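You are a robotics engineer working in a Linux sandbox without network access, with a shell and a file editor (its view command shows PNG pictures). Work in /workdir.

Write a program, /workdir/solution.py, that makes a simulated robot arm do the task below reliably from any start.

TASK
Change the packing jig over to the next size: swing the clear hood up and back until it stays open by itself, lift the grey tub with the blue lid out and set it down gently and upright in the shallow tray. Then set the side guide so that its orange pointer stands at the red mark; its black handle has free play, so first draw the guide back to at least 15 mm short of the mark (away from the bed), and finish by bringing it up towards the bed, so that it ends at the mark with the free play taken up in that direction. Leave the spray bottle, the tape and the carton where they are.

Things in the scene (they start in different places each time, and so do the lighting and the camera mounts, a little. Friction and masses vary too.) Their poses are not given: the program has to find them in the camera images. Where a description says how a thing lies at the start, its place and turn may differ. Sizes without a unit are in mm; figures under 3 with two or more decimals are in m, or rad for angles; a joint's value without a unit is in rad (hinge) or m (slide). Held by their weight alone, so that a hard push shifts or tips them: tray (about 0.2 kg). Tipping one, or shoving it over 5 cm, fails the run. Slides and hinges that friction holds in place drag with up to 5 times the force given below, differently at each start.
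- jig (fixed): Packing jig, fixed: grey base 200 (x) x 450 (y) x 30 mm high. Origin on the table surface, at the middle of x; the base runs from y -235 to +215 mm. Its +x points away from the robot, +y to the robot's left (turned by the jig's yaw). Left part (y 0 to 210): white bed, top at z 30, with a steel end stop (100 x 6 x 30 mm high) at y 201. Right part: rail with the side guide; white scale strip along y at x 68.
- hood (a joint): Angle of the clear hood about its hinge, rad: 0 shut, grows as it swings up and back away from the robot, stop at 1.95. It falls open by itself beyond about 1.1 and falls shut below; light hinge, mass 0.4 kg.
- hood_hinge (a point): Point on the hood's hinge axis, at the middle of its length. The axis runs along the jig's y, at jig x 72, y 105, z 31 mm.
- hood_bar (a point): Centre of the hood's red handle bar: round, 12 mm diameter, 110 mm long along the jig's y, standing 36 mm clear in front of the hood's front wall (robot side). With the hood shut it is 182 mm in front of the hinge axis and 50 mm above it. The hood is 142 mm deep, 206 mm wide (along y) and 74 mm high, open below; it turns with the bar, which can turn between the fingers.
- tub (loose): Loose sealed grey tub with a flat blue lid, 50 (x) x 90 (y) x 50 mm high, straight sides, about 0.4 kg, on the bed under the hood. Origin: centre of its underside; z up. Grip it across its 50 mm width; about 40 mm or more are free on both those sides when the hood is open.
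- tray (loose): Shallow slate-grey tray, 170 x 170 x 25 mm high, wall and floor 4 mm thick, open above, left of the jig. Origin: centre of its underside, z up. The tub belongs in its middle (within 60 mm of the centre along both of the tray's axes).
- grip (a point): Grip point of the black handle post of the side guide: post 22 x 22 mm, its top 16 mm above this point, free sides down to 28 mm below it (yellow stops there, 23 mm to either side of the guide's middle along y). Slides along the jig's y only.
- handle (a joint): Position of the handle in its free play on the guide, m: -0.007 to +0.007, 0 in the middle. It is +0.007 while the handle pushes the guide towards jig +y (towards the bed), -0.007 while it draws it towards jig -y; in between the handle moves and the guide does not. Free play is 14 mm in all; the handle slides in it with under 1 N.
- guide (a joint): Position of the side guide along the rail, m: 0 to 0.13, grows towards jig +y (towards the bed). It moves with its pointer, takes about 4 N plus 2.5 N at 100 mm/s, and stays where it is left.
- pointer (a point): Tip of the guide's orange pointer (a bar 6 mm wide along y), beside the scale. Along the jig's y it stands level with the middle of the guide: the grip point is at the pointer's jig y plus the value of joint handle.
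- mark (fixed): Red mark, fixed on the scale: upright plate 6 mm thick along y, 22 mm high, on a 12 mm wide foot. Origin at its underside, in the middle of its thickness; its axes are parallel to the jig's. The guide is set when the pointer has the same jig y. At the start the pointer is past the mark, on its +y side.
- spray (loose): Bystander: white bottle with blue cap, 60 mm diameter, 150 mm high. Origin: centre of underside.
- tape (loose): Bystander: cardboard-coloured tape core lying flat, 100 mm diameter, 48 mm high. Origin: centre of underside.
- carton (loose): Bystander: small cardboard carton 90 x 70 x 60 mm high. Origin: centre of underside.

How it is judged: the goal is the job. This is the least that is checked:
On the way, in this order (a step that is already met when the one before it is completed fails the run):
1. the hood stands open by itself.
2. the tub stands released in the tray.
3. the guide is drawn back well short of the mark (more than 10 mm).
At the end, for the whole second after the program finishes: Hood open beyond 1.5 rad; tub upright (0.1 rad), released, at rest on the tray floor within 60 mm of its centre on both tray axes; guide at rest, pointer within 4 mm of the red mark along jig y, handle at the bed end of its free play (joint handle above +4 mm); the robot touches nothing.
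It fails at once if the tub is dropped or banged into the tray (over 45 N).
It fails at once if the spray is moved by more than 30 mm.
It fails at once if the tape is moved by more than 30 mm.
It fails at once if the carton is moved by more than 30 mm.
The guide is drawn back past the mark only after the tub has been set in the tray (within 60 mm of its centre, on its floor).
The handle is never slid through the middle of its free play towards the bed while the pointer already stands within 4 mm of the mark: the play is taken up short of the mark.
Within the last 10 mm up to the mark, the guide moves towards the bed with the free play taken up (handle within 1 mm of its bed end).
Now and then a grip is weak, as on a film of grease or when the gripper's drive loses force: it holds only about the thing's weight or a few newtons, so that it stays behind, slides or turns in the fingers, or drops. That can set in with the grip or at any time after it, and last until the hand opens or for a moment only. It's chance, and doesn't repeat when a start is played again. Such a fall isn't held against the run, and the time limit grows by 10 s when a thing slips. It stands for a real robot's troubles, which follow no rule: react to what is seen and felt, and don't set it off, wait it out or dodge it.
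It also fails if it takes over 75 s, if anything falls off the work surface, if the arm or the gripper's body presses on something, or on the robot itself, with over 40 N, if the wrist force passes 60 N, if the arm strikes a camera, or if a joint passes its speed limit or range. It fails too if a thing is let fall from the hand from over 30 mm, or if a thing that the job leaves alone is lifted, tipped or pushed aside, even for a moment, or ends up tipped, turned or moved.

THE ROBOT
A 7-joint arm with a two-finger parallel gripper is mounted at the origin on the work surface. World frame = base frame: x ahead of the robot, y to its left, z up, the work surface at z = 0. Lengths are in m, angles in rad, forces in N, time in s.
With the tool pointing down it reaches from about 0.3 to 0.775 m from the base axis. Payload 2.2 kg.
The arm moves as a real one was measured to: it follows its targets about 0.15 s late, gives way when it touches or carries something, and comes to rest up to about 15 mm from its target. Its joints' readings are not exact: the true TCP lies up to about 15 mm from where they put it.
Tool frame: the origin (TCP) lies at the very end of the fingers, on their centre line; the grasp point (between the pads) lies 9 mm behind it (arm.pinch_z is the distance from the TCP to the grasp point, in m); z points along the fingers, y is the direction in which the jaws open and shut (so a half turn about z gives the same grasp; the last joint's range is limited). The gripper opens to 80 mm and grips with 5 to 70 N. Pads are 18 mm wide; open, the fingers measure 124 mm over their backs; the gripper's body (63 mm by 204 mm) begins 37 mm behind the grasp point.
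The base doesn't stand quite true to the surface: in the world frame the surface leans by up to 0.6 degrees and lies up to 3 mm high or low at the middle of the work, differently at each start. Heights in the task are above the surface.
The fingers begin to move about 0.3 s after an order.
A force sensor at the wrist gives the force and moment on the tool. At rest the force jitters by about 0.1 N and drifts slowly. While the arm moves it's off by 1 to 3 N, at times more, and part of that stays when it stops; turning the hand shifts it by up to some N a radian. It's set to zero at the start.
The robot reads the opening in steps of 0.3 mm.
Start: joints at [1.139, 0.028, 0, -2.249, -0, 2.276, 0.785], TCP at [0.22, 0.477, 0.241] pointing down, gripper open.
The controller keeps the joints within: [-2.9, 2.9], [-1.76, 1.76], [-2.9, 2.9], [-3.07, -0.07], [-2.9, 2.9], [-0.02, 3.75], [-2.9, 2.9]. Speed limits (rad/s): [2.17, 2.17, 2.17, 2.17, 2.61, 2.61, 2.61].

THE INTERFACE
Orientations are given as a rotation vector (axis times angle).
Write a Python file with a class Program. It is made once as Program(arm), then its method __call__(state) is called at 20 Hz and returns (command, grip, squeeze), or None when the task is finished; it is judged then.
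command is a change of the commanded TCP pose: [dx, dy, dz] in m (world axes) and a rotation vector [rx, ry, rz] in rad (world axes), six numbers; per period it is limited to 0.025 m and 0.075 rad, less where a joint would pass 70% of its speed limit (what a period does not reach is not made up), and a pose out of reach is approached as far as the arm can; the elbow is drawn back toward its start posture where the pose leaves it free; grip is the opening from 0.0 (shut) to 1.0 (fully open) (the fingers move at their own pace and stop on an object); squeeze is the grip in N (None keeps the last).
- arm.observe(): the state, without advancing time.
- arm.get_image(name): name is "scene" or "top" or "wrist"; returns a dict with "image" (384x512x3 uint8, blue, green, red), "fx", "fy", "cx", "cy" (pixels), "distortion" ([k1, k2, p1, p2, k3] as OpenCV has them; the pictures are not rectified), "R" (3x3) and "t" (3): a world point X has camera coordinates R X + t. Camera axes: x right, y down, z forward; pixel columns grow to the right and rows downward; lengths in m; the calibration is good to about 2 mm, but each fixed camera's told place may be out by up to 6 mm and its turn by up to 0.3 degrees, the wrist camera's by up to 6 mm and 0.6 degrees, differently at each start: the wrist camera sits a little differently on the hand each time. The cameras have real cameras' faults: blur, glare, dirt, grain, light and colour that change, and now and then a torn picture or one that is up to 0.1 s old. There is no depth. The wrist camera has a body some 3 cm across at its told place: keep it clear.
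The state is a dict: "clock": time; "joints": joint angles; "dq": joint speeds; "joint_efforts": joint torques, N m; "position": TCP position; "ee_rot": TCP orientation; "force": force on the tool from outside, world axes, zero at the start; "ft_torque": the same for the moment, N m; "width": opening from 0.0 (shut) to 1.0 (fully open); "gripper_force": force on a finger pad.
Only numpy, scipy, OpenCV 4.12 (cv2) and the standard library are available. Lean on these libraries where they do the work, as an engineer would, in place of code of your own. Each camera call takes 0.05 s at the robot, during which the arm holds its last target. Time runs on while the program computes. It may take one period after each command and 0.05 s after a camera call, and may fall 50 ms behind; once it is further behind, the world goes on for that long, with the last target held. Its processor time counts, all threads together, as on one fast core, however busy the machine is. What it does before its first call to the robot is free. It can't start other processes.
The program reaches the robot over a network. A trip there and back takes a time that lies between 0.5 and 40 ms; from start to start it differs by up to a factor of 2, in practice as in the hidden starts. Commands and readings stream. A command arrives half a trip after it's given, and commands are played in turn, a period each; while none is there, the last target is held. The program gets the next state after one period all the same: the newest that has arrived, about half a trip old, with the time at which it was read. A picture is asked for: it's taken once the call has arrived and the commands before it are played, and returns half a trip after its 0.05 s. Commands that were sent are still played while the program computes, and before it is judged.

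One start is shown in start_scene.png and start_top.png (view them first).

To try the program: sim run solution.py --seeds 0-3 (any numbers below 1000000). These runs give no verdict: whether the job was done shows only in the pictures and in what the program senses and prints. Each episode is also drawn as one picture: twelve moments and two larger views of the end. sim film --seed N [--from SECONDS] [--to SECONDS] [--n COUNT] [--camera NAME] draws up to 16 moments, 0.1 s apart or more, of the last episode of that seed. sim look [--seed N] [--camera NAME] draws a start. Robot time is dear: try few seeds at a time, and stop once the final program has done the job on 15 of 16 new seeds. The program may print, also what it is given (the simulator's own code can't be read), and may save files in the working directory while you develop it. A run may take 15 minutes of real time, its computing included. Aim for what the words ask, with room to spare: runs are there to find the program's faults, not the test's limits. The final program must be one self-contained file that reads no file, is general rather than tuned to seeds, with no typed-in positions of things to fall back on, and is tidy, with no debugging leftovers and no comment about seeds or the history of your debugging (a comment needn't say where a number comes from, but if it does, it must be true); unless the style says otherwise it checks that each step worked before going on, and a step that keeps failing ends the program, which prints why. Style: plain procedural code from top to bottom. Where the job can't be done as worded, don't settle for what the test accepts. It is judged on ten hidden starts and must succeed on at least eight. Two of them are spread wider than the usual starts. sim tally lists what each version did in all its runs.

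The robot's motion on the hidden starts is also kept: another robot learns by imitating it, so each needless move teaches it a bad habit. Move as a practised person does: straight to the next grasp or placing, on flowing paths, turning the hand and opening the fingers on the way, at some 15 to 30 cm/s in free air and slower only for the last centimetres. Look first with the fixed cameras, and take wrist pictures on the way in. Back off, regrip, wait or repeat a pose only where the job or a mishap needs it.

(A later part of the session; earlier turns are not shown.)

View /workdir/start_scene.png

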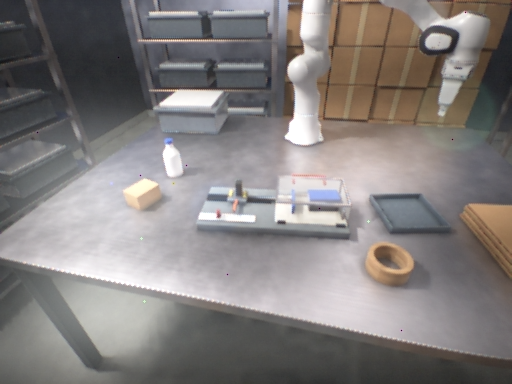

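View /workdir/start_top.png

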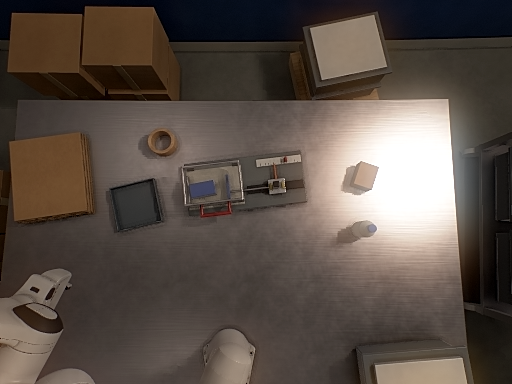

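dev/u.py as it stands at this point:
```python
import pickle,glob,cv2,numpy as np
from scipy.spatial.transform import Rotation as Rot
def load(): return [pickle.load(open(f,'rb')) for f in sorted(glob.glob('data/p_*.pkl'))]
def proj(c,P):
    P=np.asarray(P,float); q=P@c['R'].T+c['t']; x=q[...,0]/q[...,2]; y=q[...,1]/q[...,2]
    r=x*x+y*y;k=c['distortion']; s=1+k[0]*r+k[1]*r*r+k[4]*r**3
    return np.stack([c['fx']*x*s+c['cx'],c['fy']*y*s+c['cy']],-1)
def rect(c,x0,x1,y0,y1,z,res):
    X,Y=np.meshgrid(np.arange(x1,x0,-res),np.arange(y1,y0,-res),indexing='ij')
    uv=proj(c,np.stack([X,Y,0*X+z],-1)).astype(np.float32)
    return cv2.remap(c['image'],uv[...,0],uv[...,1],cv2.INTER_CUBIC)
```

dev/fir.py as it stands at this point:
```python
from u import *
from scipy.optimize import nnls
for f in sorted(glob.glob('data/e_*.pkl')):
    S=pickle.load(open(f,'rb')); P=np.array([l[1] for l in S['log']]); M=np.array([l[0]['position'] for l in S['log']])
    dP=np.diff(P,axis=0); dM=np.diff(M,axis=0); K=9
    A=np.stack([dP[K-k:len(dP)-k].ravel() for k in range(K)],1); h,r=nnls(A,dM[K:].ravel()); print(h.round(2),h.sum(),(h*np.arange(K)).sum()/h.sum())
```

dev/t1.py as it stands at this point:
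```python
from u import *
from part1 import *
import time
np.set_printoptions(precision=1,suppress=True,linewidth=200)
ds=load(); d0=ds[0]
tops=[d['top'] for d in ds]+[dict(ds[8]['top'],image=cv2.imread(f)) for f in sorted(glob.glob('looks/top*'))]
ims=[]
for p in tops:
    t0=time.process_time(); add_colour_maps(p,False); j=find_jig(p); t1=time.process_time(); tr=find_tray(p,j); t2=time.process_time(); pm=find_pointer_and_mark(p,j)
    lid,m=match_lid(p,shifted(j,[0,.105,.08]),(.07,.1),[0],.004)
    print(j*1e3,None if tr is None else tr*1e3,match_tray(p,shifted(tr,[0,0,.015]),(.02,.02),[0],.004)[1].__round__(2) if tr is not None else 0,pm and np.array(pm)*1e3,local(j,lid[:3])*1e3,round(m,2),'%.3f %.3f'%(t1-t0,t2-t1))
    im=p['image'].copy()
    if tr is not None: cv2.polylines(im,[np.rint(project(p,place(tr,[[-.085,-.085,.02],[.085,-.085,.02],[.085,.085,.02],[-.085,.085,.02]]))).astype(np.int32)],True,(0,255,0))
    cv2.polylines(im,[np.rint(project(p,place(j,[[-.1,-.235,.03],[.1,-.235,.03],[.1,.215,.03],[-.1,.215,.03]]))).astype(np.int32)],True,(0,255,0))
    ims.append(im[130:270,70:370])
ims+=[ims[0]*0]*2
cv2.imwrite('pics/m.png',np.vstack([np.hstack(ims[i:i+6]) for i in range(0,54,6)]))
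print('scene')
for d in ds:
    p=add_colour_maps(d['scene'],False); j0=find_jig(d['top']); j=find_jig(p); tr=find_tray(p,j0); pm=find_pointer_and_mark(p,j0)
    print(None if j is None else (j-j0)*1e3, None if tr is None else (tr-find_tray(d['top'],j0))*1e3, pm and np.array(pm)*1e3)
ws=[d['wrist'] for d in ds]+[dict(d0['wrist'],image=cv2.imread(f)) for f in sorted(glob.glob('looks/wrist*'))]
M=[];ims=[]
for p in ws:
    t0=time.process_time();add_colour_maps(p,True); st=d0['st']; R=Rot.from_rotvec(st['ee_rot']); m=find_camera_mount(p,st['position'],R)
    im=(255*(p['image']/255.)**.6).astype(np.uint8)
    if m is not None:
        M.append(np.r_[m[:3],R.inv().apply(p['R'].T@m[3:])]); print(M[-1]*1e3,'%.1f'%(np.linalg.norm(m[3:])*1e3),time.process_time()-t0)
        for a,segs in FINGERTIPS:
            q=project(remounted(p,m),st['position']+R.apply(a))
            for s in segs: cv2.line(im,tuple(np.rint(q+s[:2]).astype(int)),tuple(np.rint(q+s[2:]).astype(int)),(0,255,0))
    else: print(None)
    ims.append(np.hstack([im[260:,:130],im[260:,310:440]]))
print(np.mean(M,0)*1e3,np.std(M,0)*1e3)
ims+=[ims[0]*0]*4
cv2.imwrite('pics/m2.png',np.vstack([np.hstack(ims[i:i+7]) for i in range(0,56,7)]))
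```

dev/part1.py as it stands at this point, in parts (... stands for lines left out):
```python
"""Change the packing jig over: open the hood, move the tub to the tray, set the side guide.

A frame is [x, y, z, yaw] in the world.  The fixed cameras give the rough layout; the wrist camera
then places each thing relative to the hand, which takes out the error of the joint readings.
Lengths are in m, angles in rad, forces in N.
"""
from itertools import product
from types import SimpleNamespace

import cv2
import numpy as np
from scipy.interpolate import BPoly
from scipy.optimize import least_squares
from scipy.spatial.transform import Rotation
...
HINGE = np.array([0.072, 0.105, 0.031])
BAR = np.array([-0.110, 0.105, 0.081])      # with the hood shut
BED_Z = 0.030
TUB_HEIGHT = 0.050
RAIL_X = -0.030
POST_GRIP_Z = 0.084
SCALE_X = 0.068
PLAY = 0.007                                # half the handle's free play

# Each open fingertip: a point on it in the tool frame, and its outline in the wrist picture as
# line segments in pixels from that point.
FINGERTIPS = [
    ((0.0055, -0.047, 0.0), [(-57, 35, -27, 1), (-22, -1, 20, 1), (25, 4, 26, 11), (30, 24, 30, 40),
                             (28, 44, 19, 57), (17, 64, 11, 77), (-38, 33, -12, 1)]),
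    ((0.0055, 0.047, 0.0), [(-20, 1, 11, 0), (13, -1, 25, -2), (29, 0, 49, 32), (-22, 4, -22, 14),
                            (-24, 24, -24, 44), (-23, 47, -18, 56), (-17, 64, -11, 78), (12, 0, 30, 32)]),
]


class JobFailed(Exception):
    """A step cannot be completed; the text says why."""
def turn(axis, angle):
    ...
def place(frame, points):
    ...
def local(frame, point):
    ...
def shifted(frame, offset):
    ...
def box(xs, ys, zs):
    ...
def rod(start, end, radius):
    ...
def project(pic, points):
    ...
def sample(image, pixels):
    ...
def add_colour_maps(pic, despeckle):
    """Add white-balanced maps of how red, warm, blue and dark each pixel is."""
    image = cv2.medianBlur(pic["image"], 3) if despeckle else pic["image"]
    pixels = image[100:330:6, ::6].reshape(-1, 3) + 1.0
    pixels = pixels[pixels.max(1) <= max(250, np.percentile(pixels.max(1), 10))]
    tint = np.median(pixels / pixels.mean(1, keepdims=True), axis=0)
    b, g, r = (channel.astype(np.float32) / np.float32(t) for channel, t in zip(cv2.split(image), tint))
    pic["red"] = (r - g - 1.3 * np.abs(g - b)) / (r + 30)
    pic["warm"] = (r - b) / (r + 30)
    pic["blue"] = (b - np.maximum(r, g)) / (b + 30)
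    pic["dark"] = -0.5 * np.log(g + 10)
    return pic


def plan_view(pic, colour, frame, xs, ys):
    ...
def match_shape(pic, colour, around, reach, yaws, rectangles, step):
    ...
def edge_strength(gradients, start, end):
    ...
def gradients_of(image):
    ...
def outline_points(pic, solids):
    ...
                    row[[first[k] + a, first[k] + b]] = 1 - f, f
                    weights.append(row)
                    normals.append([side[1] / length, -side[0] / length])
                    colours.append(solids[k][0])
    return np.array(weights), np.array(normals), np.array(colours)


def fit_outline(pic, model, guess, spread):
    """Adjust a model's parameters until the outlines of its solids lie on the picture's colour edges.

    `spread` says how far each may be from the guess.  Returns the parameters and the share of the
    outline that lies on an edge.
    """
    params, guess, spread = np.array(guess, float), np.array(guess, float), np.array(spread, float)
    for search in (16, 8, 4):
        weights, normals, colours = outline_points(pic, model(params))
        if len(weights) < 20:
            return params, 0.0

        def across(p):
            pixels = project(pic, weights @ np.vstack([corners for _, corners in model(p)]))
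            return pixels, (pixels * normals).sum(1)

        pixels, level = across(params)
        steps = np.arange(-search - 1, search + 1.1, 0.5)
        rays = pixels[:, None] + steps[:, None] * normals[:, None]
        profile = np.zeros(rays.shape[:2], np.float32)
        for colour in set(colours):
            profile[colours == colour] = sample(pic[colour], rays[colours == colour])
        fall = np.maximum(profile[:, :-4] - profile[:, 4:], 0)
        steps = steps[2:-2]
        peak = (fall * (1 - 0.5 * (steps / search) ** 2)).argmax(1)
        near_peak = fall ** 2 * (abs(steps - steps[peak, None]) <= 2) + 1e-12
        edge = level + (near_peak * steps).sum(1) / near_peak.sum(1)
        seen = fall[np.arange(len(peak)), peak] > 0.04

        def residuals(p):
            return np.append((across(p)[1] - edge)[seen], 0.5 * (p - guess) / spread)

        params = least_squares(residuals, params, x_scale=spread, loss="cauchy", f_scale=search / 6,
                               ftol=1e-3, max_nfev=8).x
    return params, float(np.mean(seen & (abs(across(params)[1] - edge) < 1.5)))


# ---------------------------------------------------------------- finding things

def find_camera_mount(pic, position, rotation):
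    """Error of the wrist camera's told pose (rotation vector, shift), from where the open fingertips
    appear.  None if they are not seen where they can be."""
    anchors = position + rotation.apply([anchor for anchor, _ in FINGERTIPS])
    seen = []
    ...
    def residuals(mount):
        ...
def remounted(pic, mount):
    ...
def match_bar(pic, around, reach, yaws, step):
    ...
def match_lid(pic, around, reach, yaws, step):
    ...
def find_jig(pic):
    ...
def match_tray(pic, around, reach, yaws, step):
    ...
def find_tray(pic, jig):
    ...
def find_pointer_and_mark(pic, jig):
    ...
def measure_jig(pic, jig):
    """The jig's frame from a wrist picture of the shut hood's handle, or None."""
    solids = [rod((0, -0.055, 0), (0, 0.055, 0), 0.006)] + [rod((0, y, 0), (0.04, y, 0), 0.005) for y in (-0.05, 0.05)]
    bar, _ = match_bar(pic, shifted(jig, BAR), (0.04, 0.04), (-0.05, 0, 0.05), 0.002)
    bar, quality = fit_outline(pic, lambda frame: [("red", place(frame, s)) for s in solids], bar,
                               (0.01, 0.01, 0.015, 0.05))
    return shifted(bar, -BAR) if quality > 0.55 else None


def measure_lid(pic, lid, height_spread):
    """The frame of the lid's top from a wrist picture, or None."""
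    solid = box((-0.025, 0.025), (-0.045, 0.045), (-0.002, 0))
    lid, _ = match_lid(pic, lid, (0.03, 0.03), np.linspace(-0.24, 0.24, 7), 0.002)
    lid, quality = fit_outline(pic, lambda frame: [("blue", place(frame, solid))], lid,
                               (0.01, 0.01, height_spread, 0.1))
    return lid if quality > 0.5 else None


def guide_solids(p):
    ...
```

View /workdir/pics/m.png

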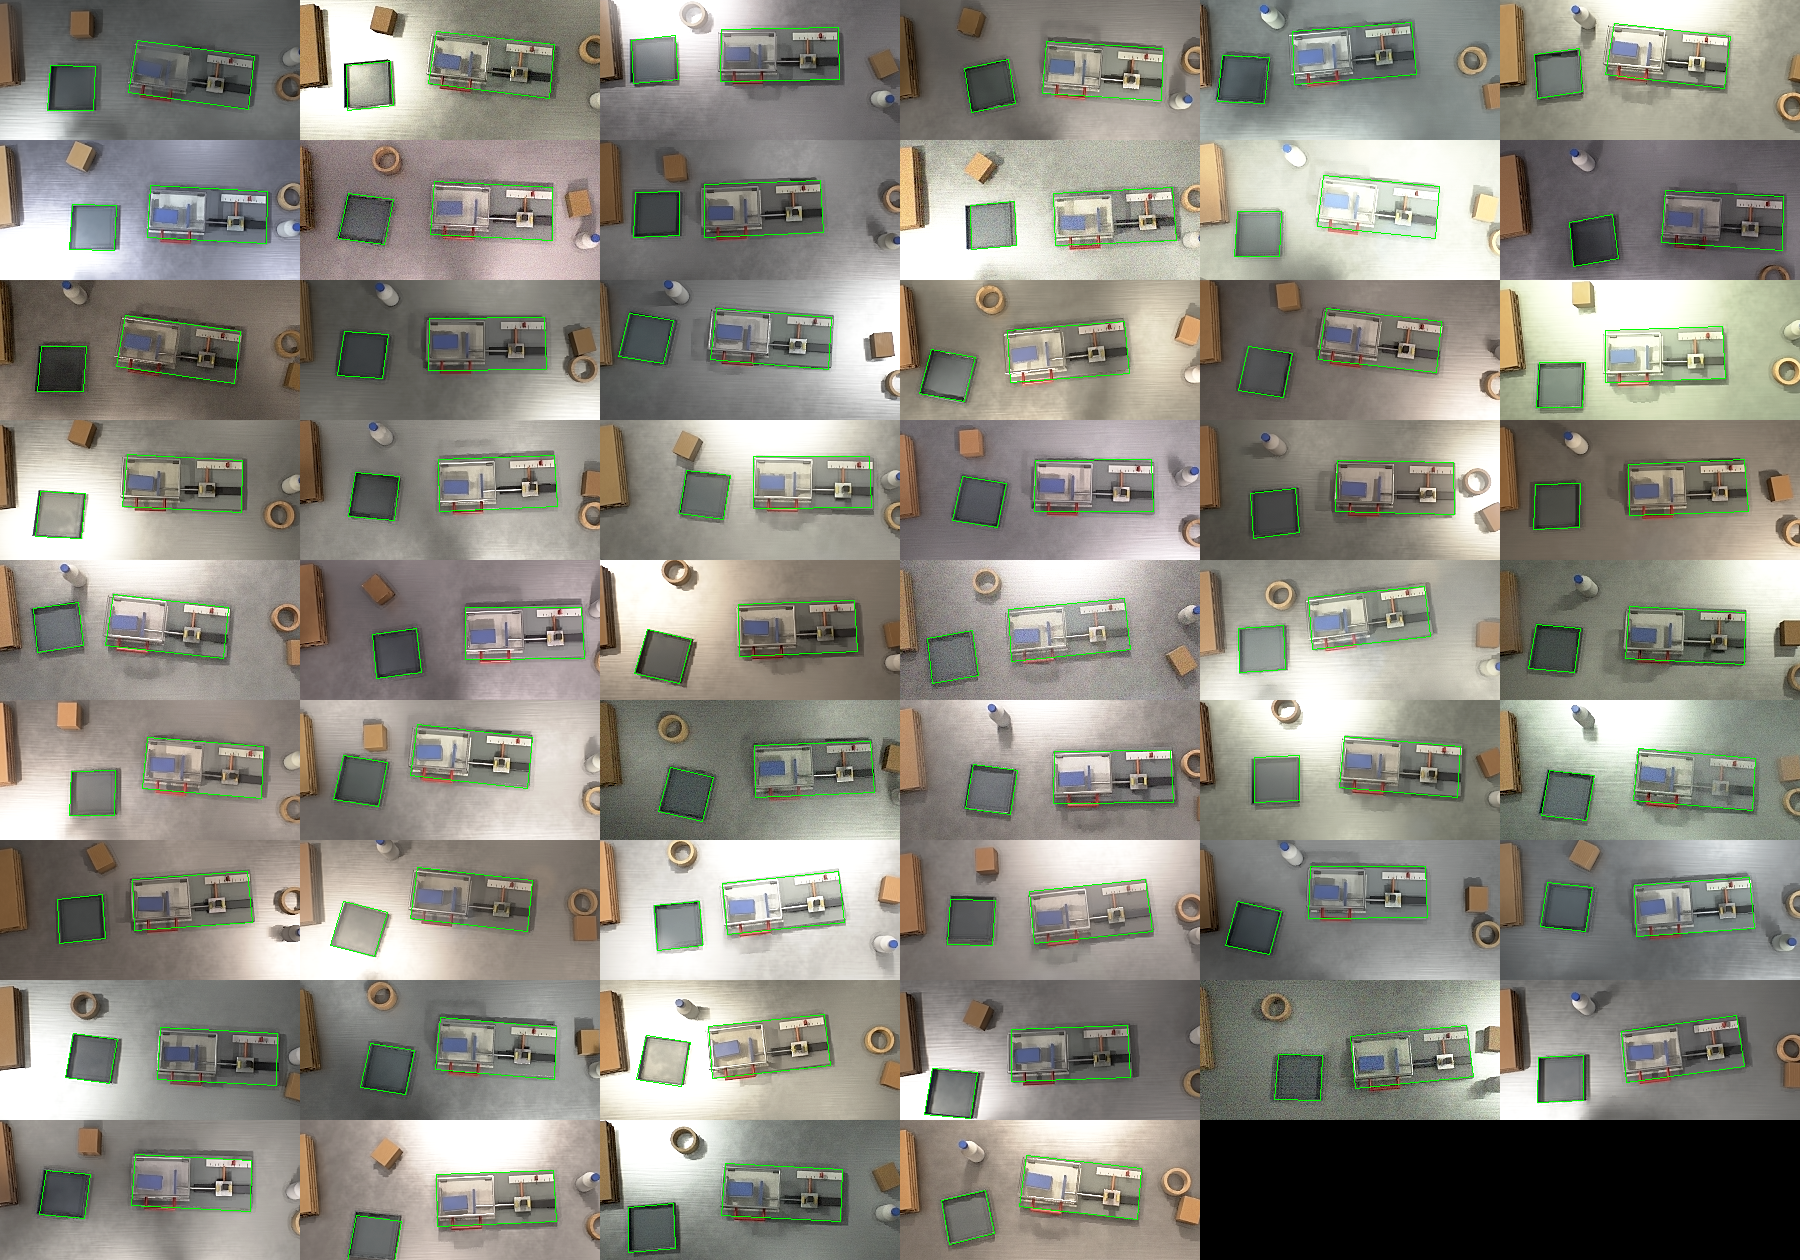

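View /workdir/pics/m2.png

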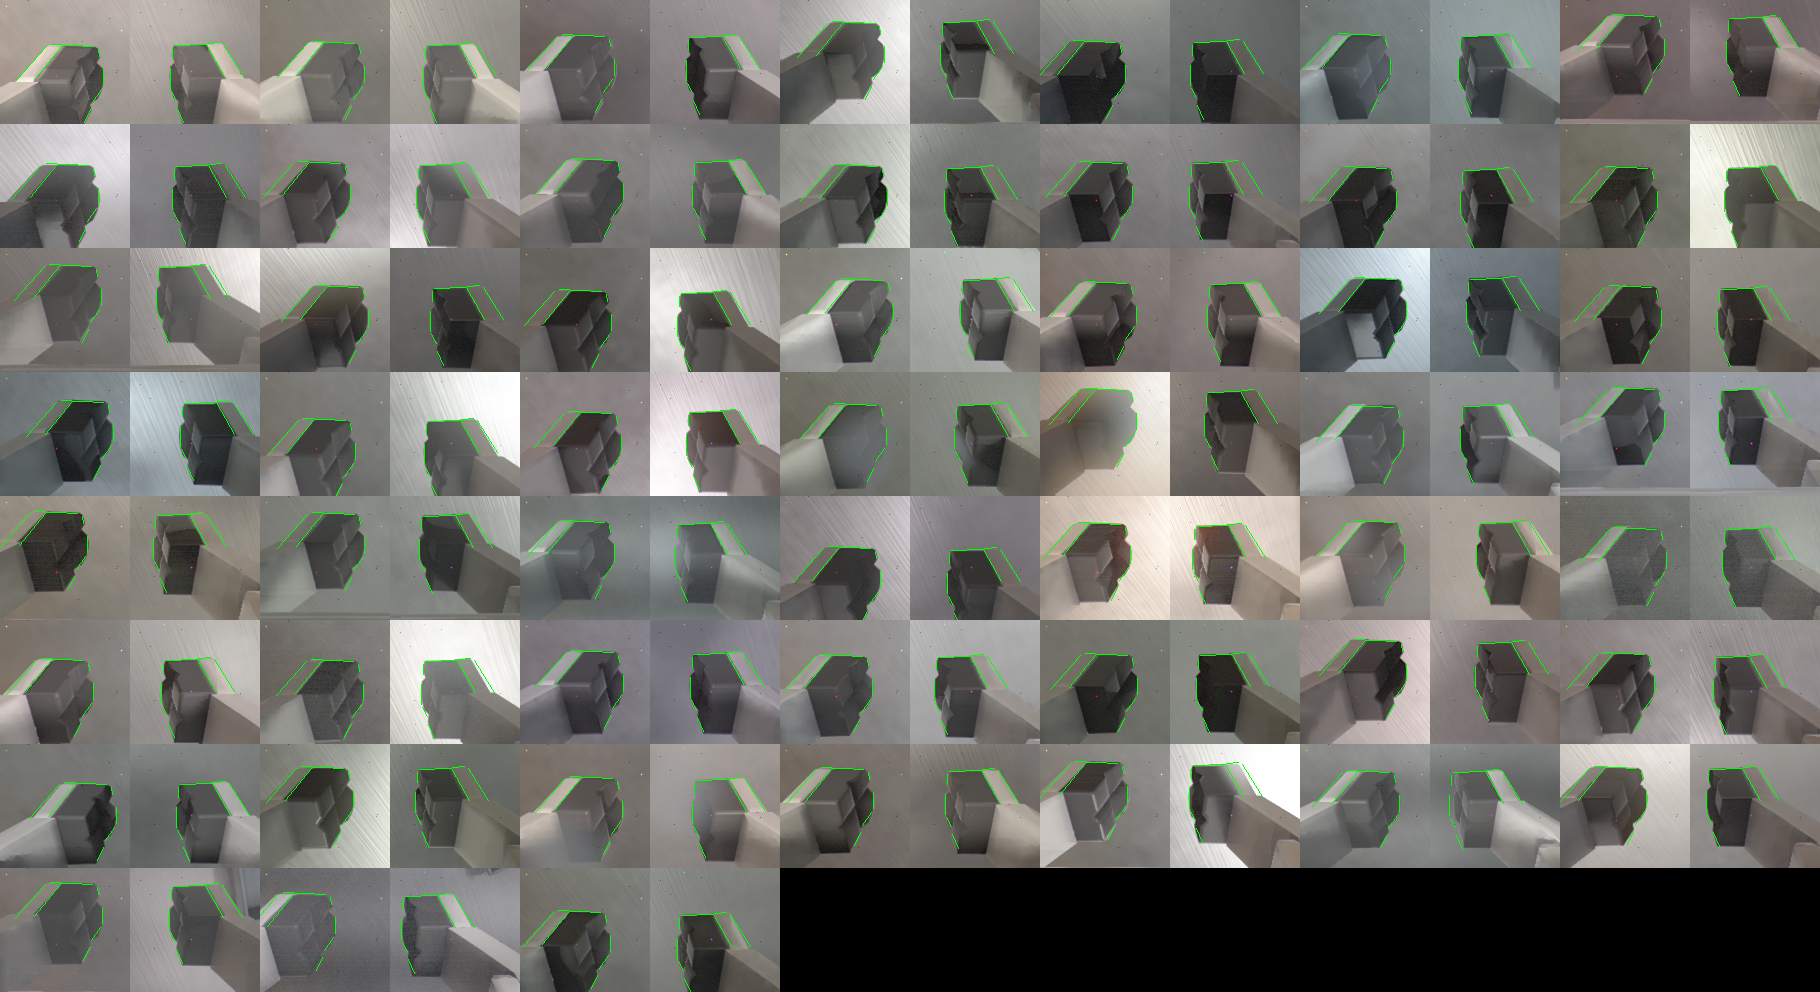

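```bash
cd /workdir; sed -i 's/((0.0055, -0.047, 0.0),/((0.007, -0.047, -0.0018),/; s/((0.0055, 0.047, 0.0),/((0.007, 0.047, -0.0018),/' dev/part1.py
cat > dev/t2.py <<'E'
from u import *
from part1 import *
import time
np.set_printoptions(precision=1,suppress=True,linewidth=200)
ds=load(); Ss=[pickle.load(open(f,'rb')) for f in sorted(glob.glob('data/e_*.pkl'))]
def draw(p,solids,k=2):
    im=cv2.resize(p['image'],None,fx=k,fy=k,interpolation=cv2.INTER_CUBIC)
    W,N,C=outline_points(p,solids)
    for u in project(p,W@np.vstack([s for _,s in solids])): cv2.circle(im,tuple(np.rint((u+.5)*k-.5).astype(int)),1,(0,255,0),-1)
    return im
ims=[];views=[]
for S,d in zip(Ss,(ds[0],ds[4])):
    st=d['st']; m=find_camera_mount(add_colour_maps(d['wrist'],True),st['position'],Rot.from_rotvec(st['ee_rot']))
    top=add_colour_maps(S['pics'][0][1],False); j0=find_jig(top); print('top',j0*1e3,find_pointer_and_mark(top,j0))
    P=[add_colour_maps(remounted(p[1],m),True) for p in S['pics'][1:]]
    for p in P[:2]:
        t0=time.process_time(); j=measure_jig(p,j0); print('jig',j*1e3,time.process_time()-t0)
    ims.append(draw(p,[('red',place(shifted(j,BAR),s)) for s in [rod((0, -0.055, 0), (0, 0.055, 0), 0.006)] + [rod((0, y, 0), (0.04, y, 0), 0.005) for y in (-0.05, 0.05)]]))
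    for p in P[:3]:
        t0=time.process_time(); l=measure_lid(p,shifted(j,[-.01,.145,.08]),.003); print('lid',local(j,l[:3])*1e3,(l[3]-j[3])*1e3,time.process_time()-t0)
    ims.append(draw(p,[('blue',place(l,box((-0.025, 0.025), (-0.045, 0.045), (-0.002, 0))))]))
    for p in P[4:]:
        t0=time.process_time(); py,my=find_pointer_and_mark(p,j)
        g,q=fit_outline(p,guide_solids,np.r_[shifted(j,[0,my,0]),py-my,0],(.01,.01,.01,.03,.01,.005)); print('guide',local(j,g[:3])*1e3,(g[3]-j[3])*1e3,g[4:]*1e3,q,time.process_time()-t0)
        views.append((len(views)//3,p,g))
    ims.append(draw(P[5],guide_solids(views[-2][2])))
cv2.imwrite('pics/m.png',np.vstack([np.hstack([ims[i],ims[i+3]]) for i in range(3)]))
pickle.dump(views,open('data/views.pkl','wb'))
E
python3 dev/t2.py
```

View /workdir/pics/m.png

```text
top [ 540.  -122.2    0.  -130. ] [np.float64(-0.10399999999999987), np.float64(-0.1479999999999999)]
jig [ 539.5 -127.6    7.8 -144.7] 0.025968673999999803
jig [ 539.9 -126.8    8.  -143.9] 0.02489077500000003
lid [-13.7 146.7  80.5] -82.1299002640897 0.02236242899999996
lid [ -8.9 147.2  79.9] -82.60533095462428 0.02302626299999999
lid [ -8.9 147.   83.8] -82.07056608626931 0.02492591700000002
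guide [   2.8 -154.2    1.4] 8.660942888759877 [47.7 -5.8] 0.7413793103448276 0.031142901000000167
guide [   3.8 -153.4    1.8] 11.334391071082695 [48.1 -6.2] 0.6095890410958904 0.030399865999999998
guide [   2.2 -154.    -0.7] 3.605070613469874 [47.9 -5. ] 0.7526881720430108 0.025291415999999955
top [618.4  10.3   0.  100. ] [np.float64(-0.11899999999999988), np.float64(-0.16299999999999992)]
jig [624.9   0.2   6.3 102.5] 0.023682352000000018
jig [625.1   1.2   6.3 103.4] 0.02407340300000005
lid [-13.5 142.6  80.3] 5.308032528150417 0.024392941999999973
lid [-13.9 143.5  80.2] 6.717061047366856 0.026106380999999956
lid [ -8.6 142.   82.9] 1.0141600026459945 0.021413445999999947
guide [  -0.1 -170.2    4.8] -9.96411566122593 [46.5  6.2] 0.7474747474747475 0.030968741999999994
guide [  -2.  -178.2   -8.4] -25.004083150894406 [48.7  1.9] 0.5970149253731343 0.03204968500000005
guide [   0.6 -172.9   -0.7] -1.7633498530163771 [47.5  5.1] 0.6635514018691588 0.030033389999999827
```

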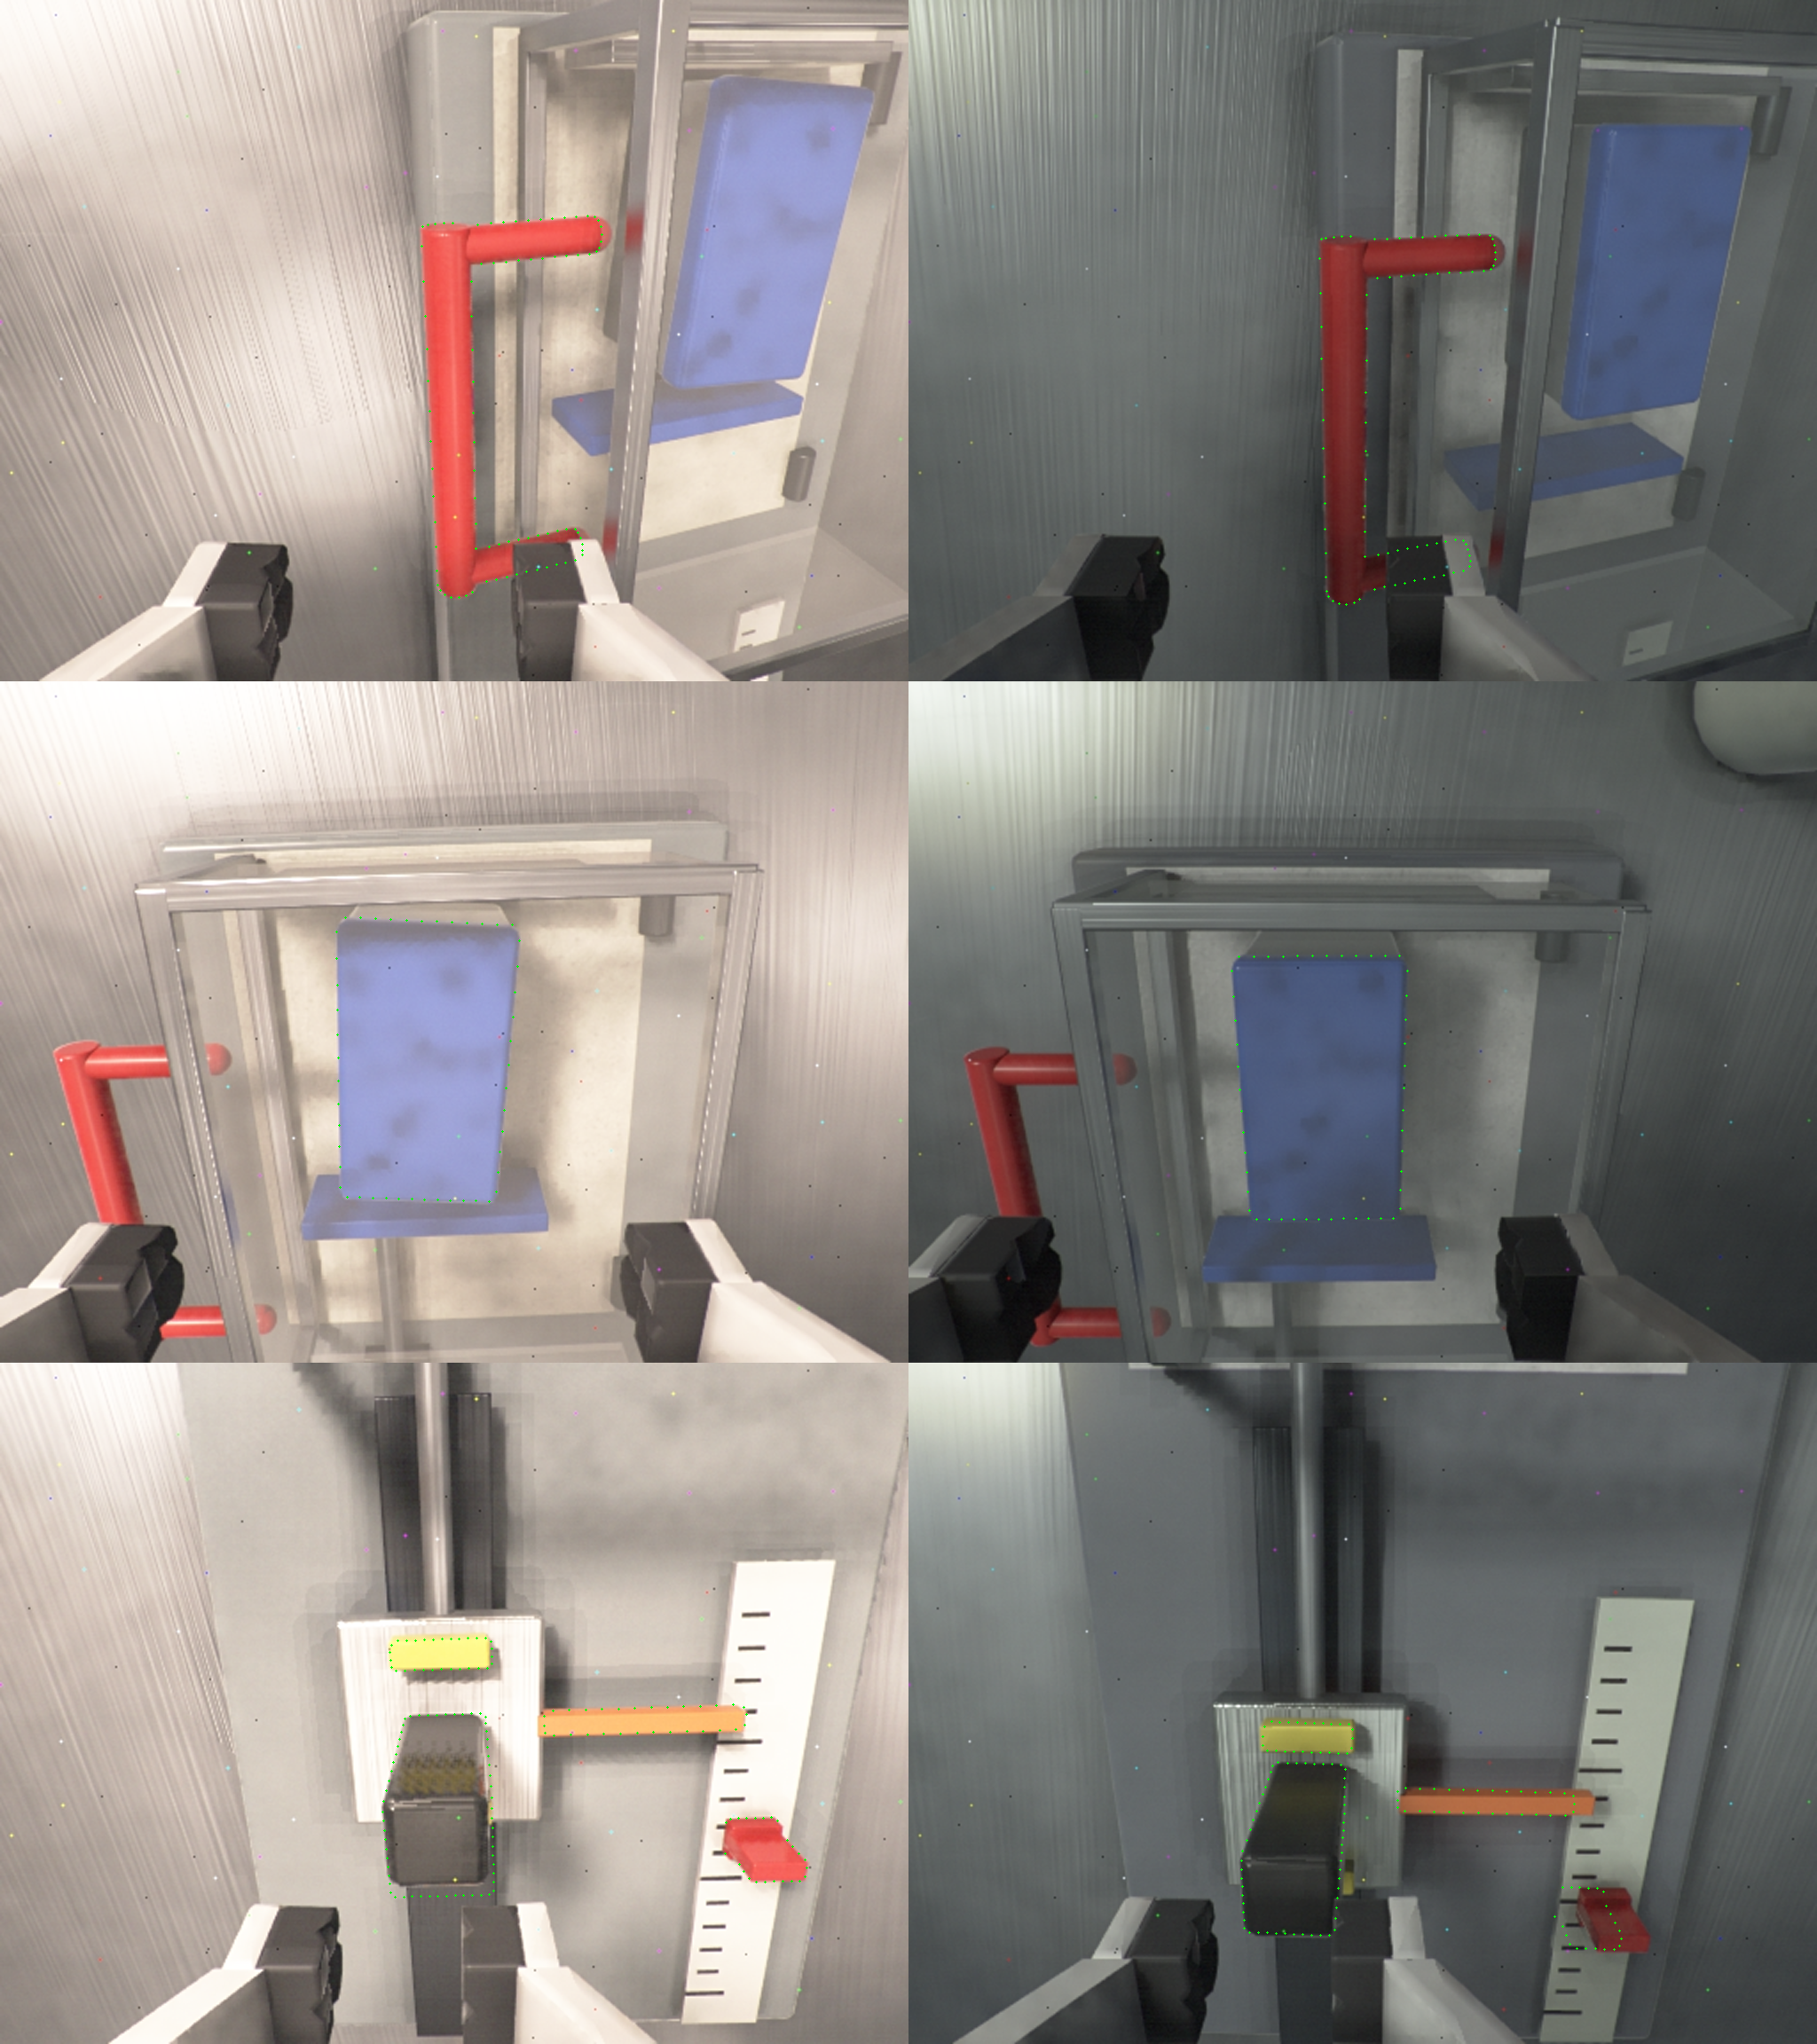

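```bash
cd /workdir; python3 - <<'E'
s=open('dev/part1.py').read()
a=s.index('def fit_outline'); b=s.index('# ---------------------------------------------------------------- finding things')
s=s[:a]+'''def find_edges(pic, pixels, normals, colours, search):
    """How far along each normal its colour falls off, and whether it does so clearly."""
    steps = np.arange(-search - 1, search + 1.1, 0.5)
    rays = pixels[:, None] + steps[:, None] * normals[:, None]
    profile = np.zeros(rays.shape[:2], np.float32)
    for colour in set(colours):
        profile[colours == colour] = sample(pic[colour], rays[colours == colour])
    fall = np.maximum(profile[:, :-4] - profile[:, 4:], 0)
    steps = steps[2:-2]
    peak = (fall * (1 - 0.5 * (steps / search) ** 2)).argmax(1)
    near_peak = fall ** 2 * (abs(steps - steps[peak, None]) <= 2) + 1e-12
    return (near_peak * steps).sum(1) / near_peak.sum(1), fall[np.arange(len(peak)), peak] > 0.04


def fit_outline(pic, model, guess, spread):
    """Adjust a model's parameters until the outlines of its solids lie on the picture's colour edges.

    `spread` says how far each may be from the guess.  Returns the parameters and, for each colour,
    the share of its outline that lies on an edge.
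    """
    params, guess, spread = np.array(guess, float), np.array(guess, float), np.array(spread, float)
    for search in (18, 12, 6, 3):
        weights, normals, colours = outline_points(pic, model(params))
        if len(weights) < 20:
            return params, Counter()

        def pixels(p):
            return project(pic, weights @ np.vstack([corners for _, corners in model(p)]))

        start = pixels(params)
        offsets, seen = find_edges(pic, start, normals, colours, search)

        def misfit(p):
            return ((pixels(p) - start) * normals).sum(1) - offsets

        params = least_squares(lambda p: np.append(misfit(p)[seen], 0.5 * (p - guess) / spread), params,
                               x_scale=spread, loss="cauchy", f_scale=search / 3, ftol=1e-2, max_nfev=6).x
    good = seen & (abs(misfit(params)) < 1.5)
    return params, Counter({colour: good[colours == colour].mean() for colour in set(colours)})


'''+s[b:]
s=s.replace('from itertools','from collections import Counter\nfrom itertools').replace('quality > 0.55','quality["red"] > 0.5').replace('quality > 0.5 ','quality["blue"] > 0.5 ')
s=s.replace('''    pic["dark"] = -0.5 * np.log(g + 10)
''','''    pic["light"] = 0.5 * np.log(g + 10)
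    pic["dark"] = -pic["light"]
''')
open('dev/part1.py','w').write(s)
E
cat > dev/dims.py <<'E'
from u import *
from part1 import *
np.set_printoptions(precision=1,suppress=True,linewidth=200)
views=pickle.load(open('data/views.pkl','rb'))
for v in views: add_colour_maps(v[1],True)
D0=dict(px0=-2,px1=54,pz0=44,pz1=48,rx=-30,yw=13,yy0=20,yy1=26,yz0=48,yz1=56,oz0=49,oz1=100,mw=8,fz=35,sw=15,sx=68,mx=68)
keys=list(D0)
def solids(g,d,py,h):
    d={k:v/1e3 for k,v in zip(keys,d)}; D=SimpleNamespace(**d)
    return [(c,place(g,s)) for c,s in (
     ('warm',box((D.px0,D.px1),(py-.003,py+.003),(D.pz0,D.pz1))),
     ('warm',box((D.rx-D.yw,D.rx+D.yw),(py+D.yy0,py+D.yy1),(D.yz0,D.yz1))),
     ('dark',box((D.rx-.011,D.rx+.011),(py+h-.011,py+h+.011),(D.oz0,D.oz1))),
     ('red',box((D.mx-D.mw,D.mx+D.mw),(-.003,.003),(.031,.053))),
     ('red',box((D.mx-D.mw,D.mx+D.mw),(-.006,.006),(.031,D.fz))),
     ('light',box((D.sx-D.sw,D.sx+D.sw),(.015,.04),(.031,.03101))),
     ('light',box((D.sx-D.sw,D.sx+D.sw),(-.065,-.03),(.031,.03101))))]
G=np.array([v[2][:4] for v in views]); G[3]=G[4]=G[5]
x0=np.r_[[D0[k] for k in keys],48,47.5,-5.5,5,np.zeros(6*6)]
sp=np.r_[[3]*14,3,3,.01,5,5,3,3,np.tile([5,5,5,30,3,3],6)]
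n=len(keys)
def model(x,i):
    v=x[n+4+6*i:n+10+6*i]/1e3; s=views[i][0]
    so=solids(G[i]+v[:4],x[:n],x[n+s]/1e3,x[n+2+s]/1e3); r=Rot.from_rotvec([v[4],v[5],0]).as_matrix()
    return [(c,(p-G[i][:3])@r.T+G[i][:3]) for c,p in so]
x=x0.copy()
for search in (14,10,6,4,3,3):
    M=[]
    for i,(s,p,_) in enumerate(views):
        so=model(x,i); W,N,C=outline_points(p,so); st=project(p,W@np.vstack([q for _,q in so])); off,seen=find_edges(p,st,N,C,search)
        seen&=~((C=='light')&(abs(N[:,1])>.7)); M.append((W,N,st,off,seen))
    def res(x):
        return np.concatenate([(((project(views[i][1],W@np.vstack([q for _,q in model(x,i)]))-st)*N).sum(1)-off)[seen] for i,(W,N,st,off,seen) in enumerate(M)]+[(x-x0)/sp])
    r=least_squares(res,x,loss='cauchy',f_scale=search/5,x_scale=sp); x=r.x; print(search,np.median(abs(r.fun)))
print({k:round(v,1) for k,v in zip(keys,x.tolist())},x[n:n+4]); print(x[n+4:].reshape(6,6))
ims=[]
for i,(s,p,_) in enumerate(views):
    k=2; im=cv2.resize(p['image'],None,fx=k,fy=k,interpolation=cv2.INTER_CUBIC); so=model(x,i); W,N,C=outline_points(p,so)
    for u in project(p,W@np.vstack([s for _,s in so])): cv2.circle(im,tuple(np.rint((u+.5)*k-.5).astype(int)),1,(0,255,0),-1)
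    ims.append(im[[200,250,0][i%3]:,150:1000][:500])
cv2.imwrite('pics/m.png',np.vstack([np.hstack([ims[i],ims[i+3]]) for i in range(3)]))
E
python3 dev/dims.py
```

View /workdir/pics/m.png

```text
14 0.3243818323438541
10 0.3231602396918021
6 0.3091070512551249
4 0.24948734659625635
3 0.21508226091041027
3 0.2075097051986658
{'px0': -5.9, 'px1': 53.3, 'pz0': 40.9, 'pz1': 47.8, 'rx': -33.4, 'yw': 13.4, 'yy0': 20.0, 'yy1': 27.9, 'yz0': 46.6, 'yz1': 53.7, 'oz0': 47.7, 'oz1': 96.8, 'mw': 8.2, 'fz': 34.6, 'sw': 14.5, 'sx': 67.3, 'mx': 68.0} [48.  47.3 -6.2  3. ]
[[  2.   -2.6  -5.1  -6.8  -0.8  -0.4]
 [  1.7  -2.2  -3.4  -6.8   0.1  -0. ]
 [  0.9  -0.6  -2.4  -6.6 -21.4   0.5]
 [  2.7  -3.2  -1.5  -0.8 -21.6  -0.4]
 [  3.   -1.7   0.1   2.  -14.2   0.1]
 [  0.6  -1.3  -1.1  -3.8 -32.7  -0.3]]
```

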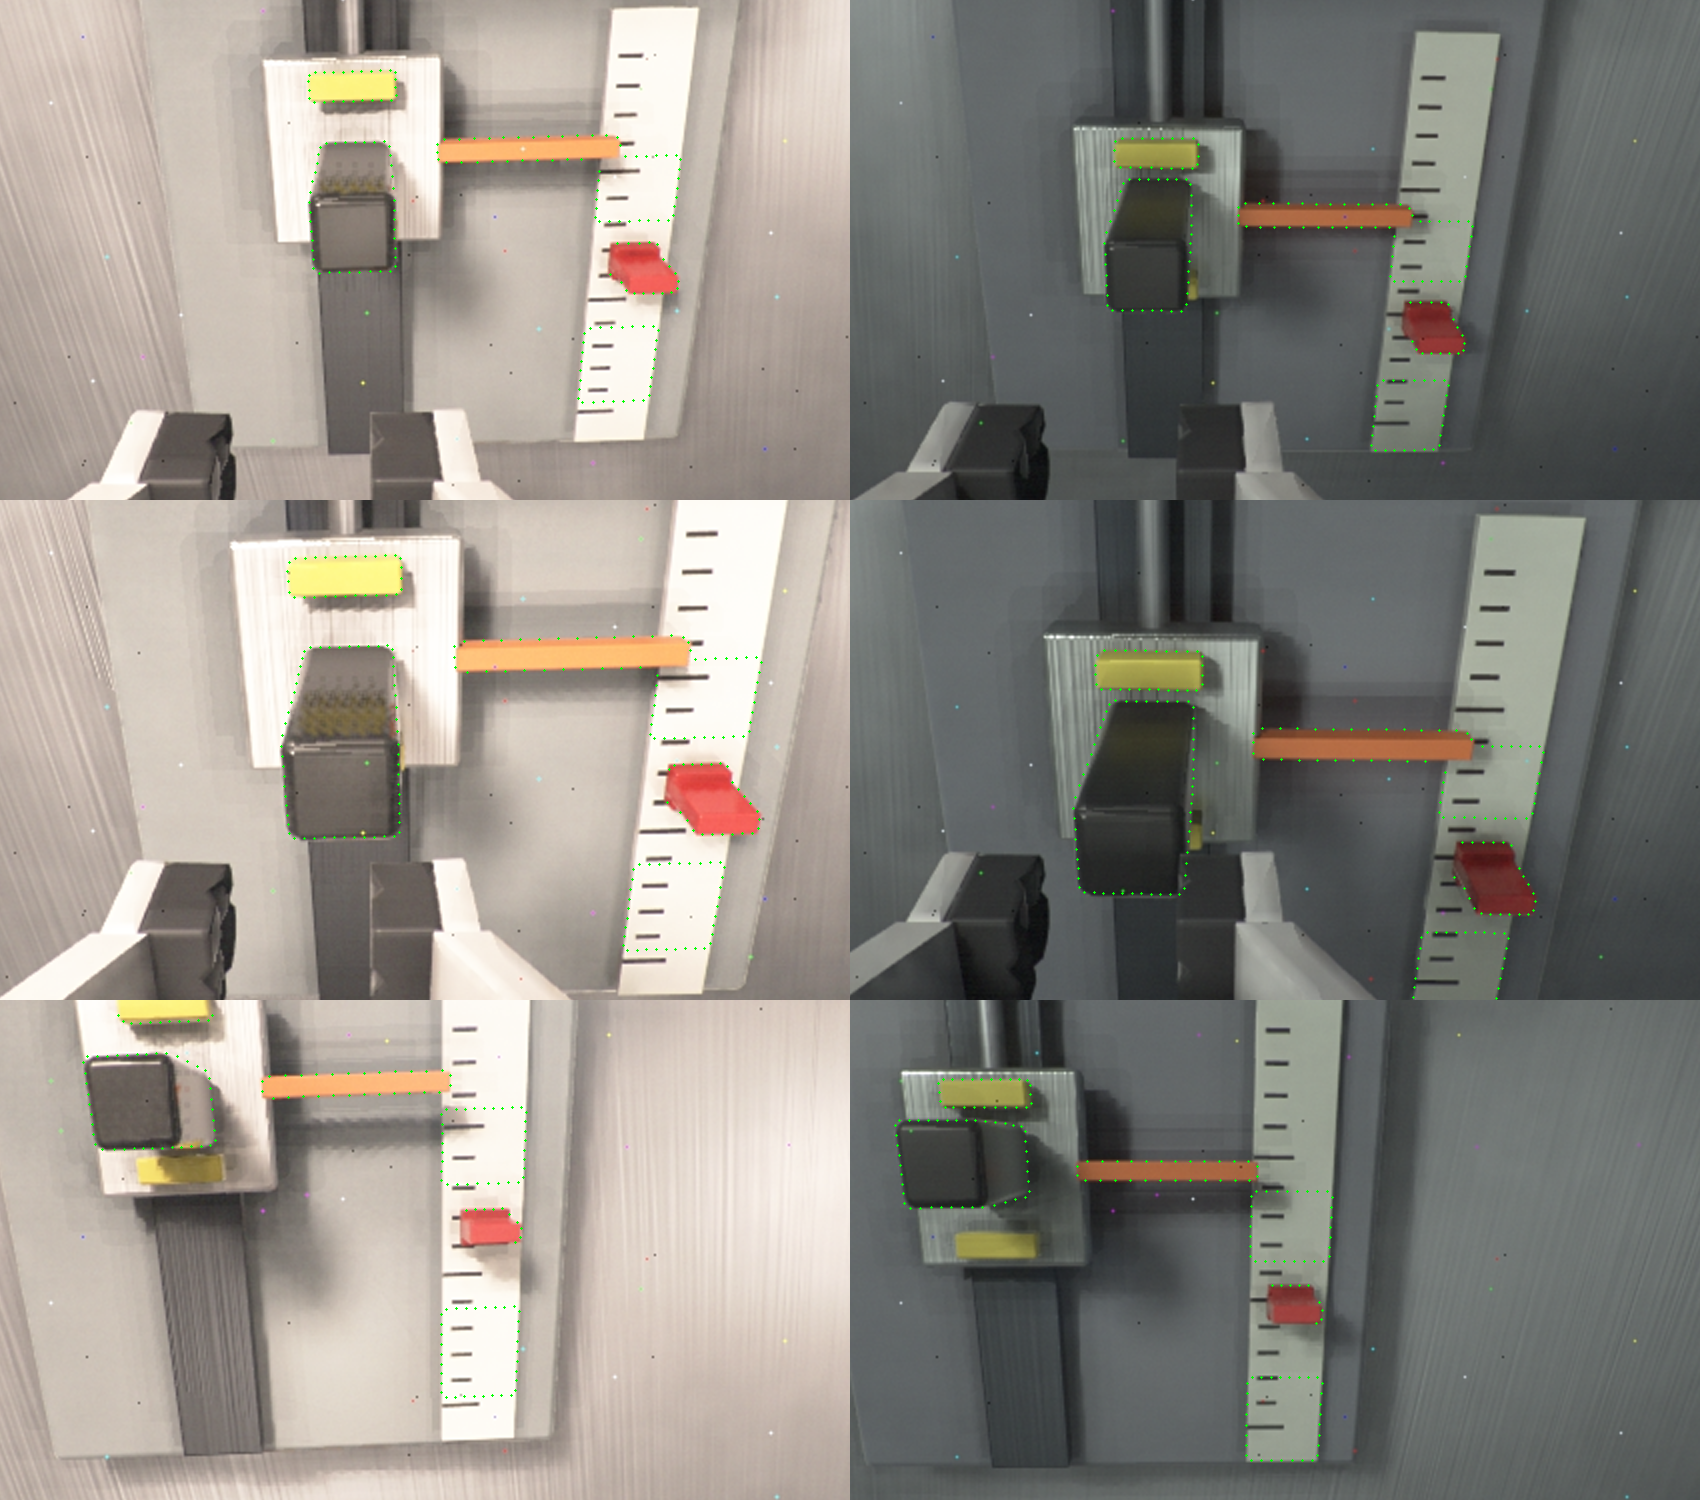

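```bash
cd /workdir; python3 - <<'E'
s=open('dev/dims.py').read()
s=s.replace("G[3]=G[4]=G[5]","G[3]=G[4]=G[5]; G[1]=G[2]=G[0]")
s=s.replace("np.zeros(6*6)]","np.zeros(6*8),0.3]").replace("np.tile([5,5,5,30,3,3],6)]","np.tile([.5,.5,.5,2,1,1],6),np.tile([8,8,8,30,8,8],2),.5]")
s=s.replace("v=x[n+4+6*i:n+10+6*i]/1e3; s=views[i][0]","s=views[i][0]; v=(x[n+4+6*i:n+10+6*i]+x[n+40+6*s:n+46+6*s])/1e3")
s=s.replace("M.append((W,N,st,off,seen))","M.append((W,N,st,off,seen,np.isin(C,['warm','red'])))").replace("-off)[seen] for i,(W,N,st,off,seen) in enumerate(M)]+[(x-x0)/sp])","-off+x[-1]*col)[seen] for i,(W,N,st,off,seen,col) in enumerate(M)])")
s=s.replace("r=least_squares(res,x,loss='cauchy',f_scale=search/5,x_scale=sp)","w=1/np.sqrt(1+(res(x)/(search/4))**2); r=least_squares(lambda x:np.r_[w*res(x),(x-x0)/sp],x,x_scale=sp)").replace("x[n+4:].reshape(6,6)","x[n+4:-1].reshape(8,6),x[-1]").replace("(14,10,6,4,3,3)","(18,14,10,6,4,3,3,3)")
open('dev/dims.py','w').write(s)
E
python3 dev/dims.py
```

```text
18 0.3576858550041828
14 0.2917402319138397
10 0.2925807823009847
6 0.23144811288689005
4 0.20036218406680412
3 0.18816355491142028
3 0.18676140488044657
3 0.18828447918407648
{'px0': -4.8, 'px1': 53.2, 'pz0': 42.0, 'pz1': 48.1, 'rx': -31.7, 'yw': 13.0, 'yy0': 19.7, 'yy1': 27.3, 'yz0': 47.7, 'yz1': 54.7, 'oz0': 49.9, 'oz1': 96.9, 'mw': 8.0, 'fz': 35.0, 'sw': 14.3, 'sx': 67.4, 'mx': 68.0} [47.4 46.9 -5.8  3.3]
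[[ -0.1  -0.7  -0.2   0.1   0.2   0.1]
 [  0.9   0.1   0.6   1.8   0.1  -0.2]
 [ -0.8   0.6  -0.4  -2.   -0.4   0.2]
 [  0.1  -0.6  -0.   -0.2  -0.   -0. ]
 [  0.6   0.4   0.5   1.6  -0.    0.1]
 [ -0.7   0.2  -0.5  -1.4  -0.3   0. ]
 [  0.7   0.   -0.9  -8.   -7.5   2.6]
 [  0.8  -0.5   2.4  -2.1 -21.3   3.2]] 0.12451325888906148
```

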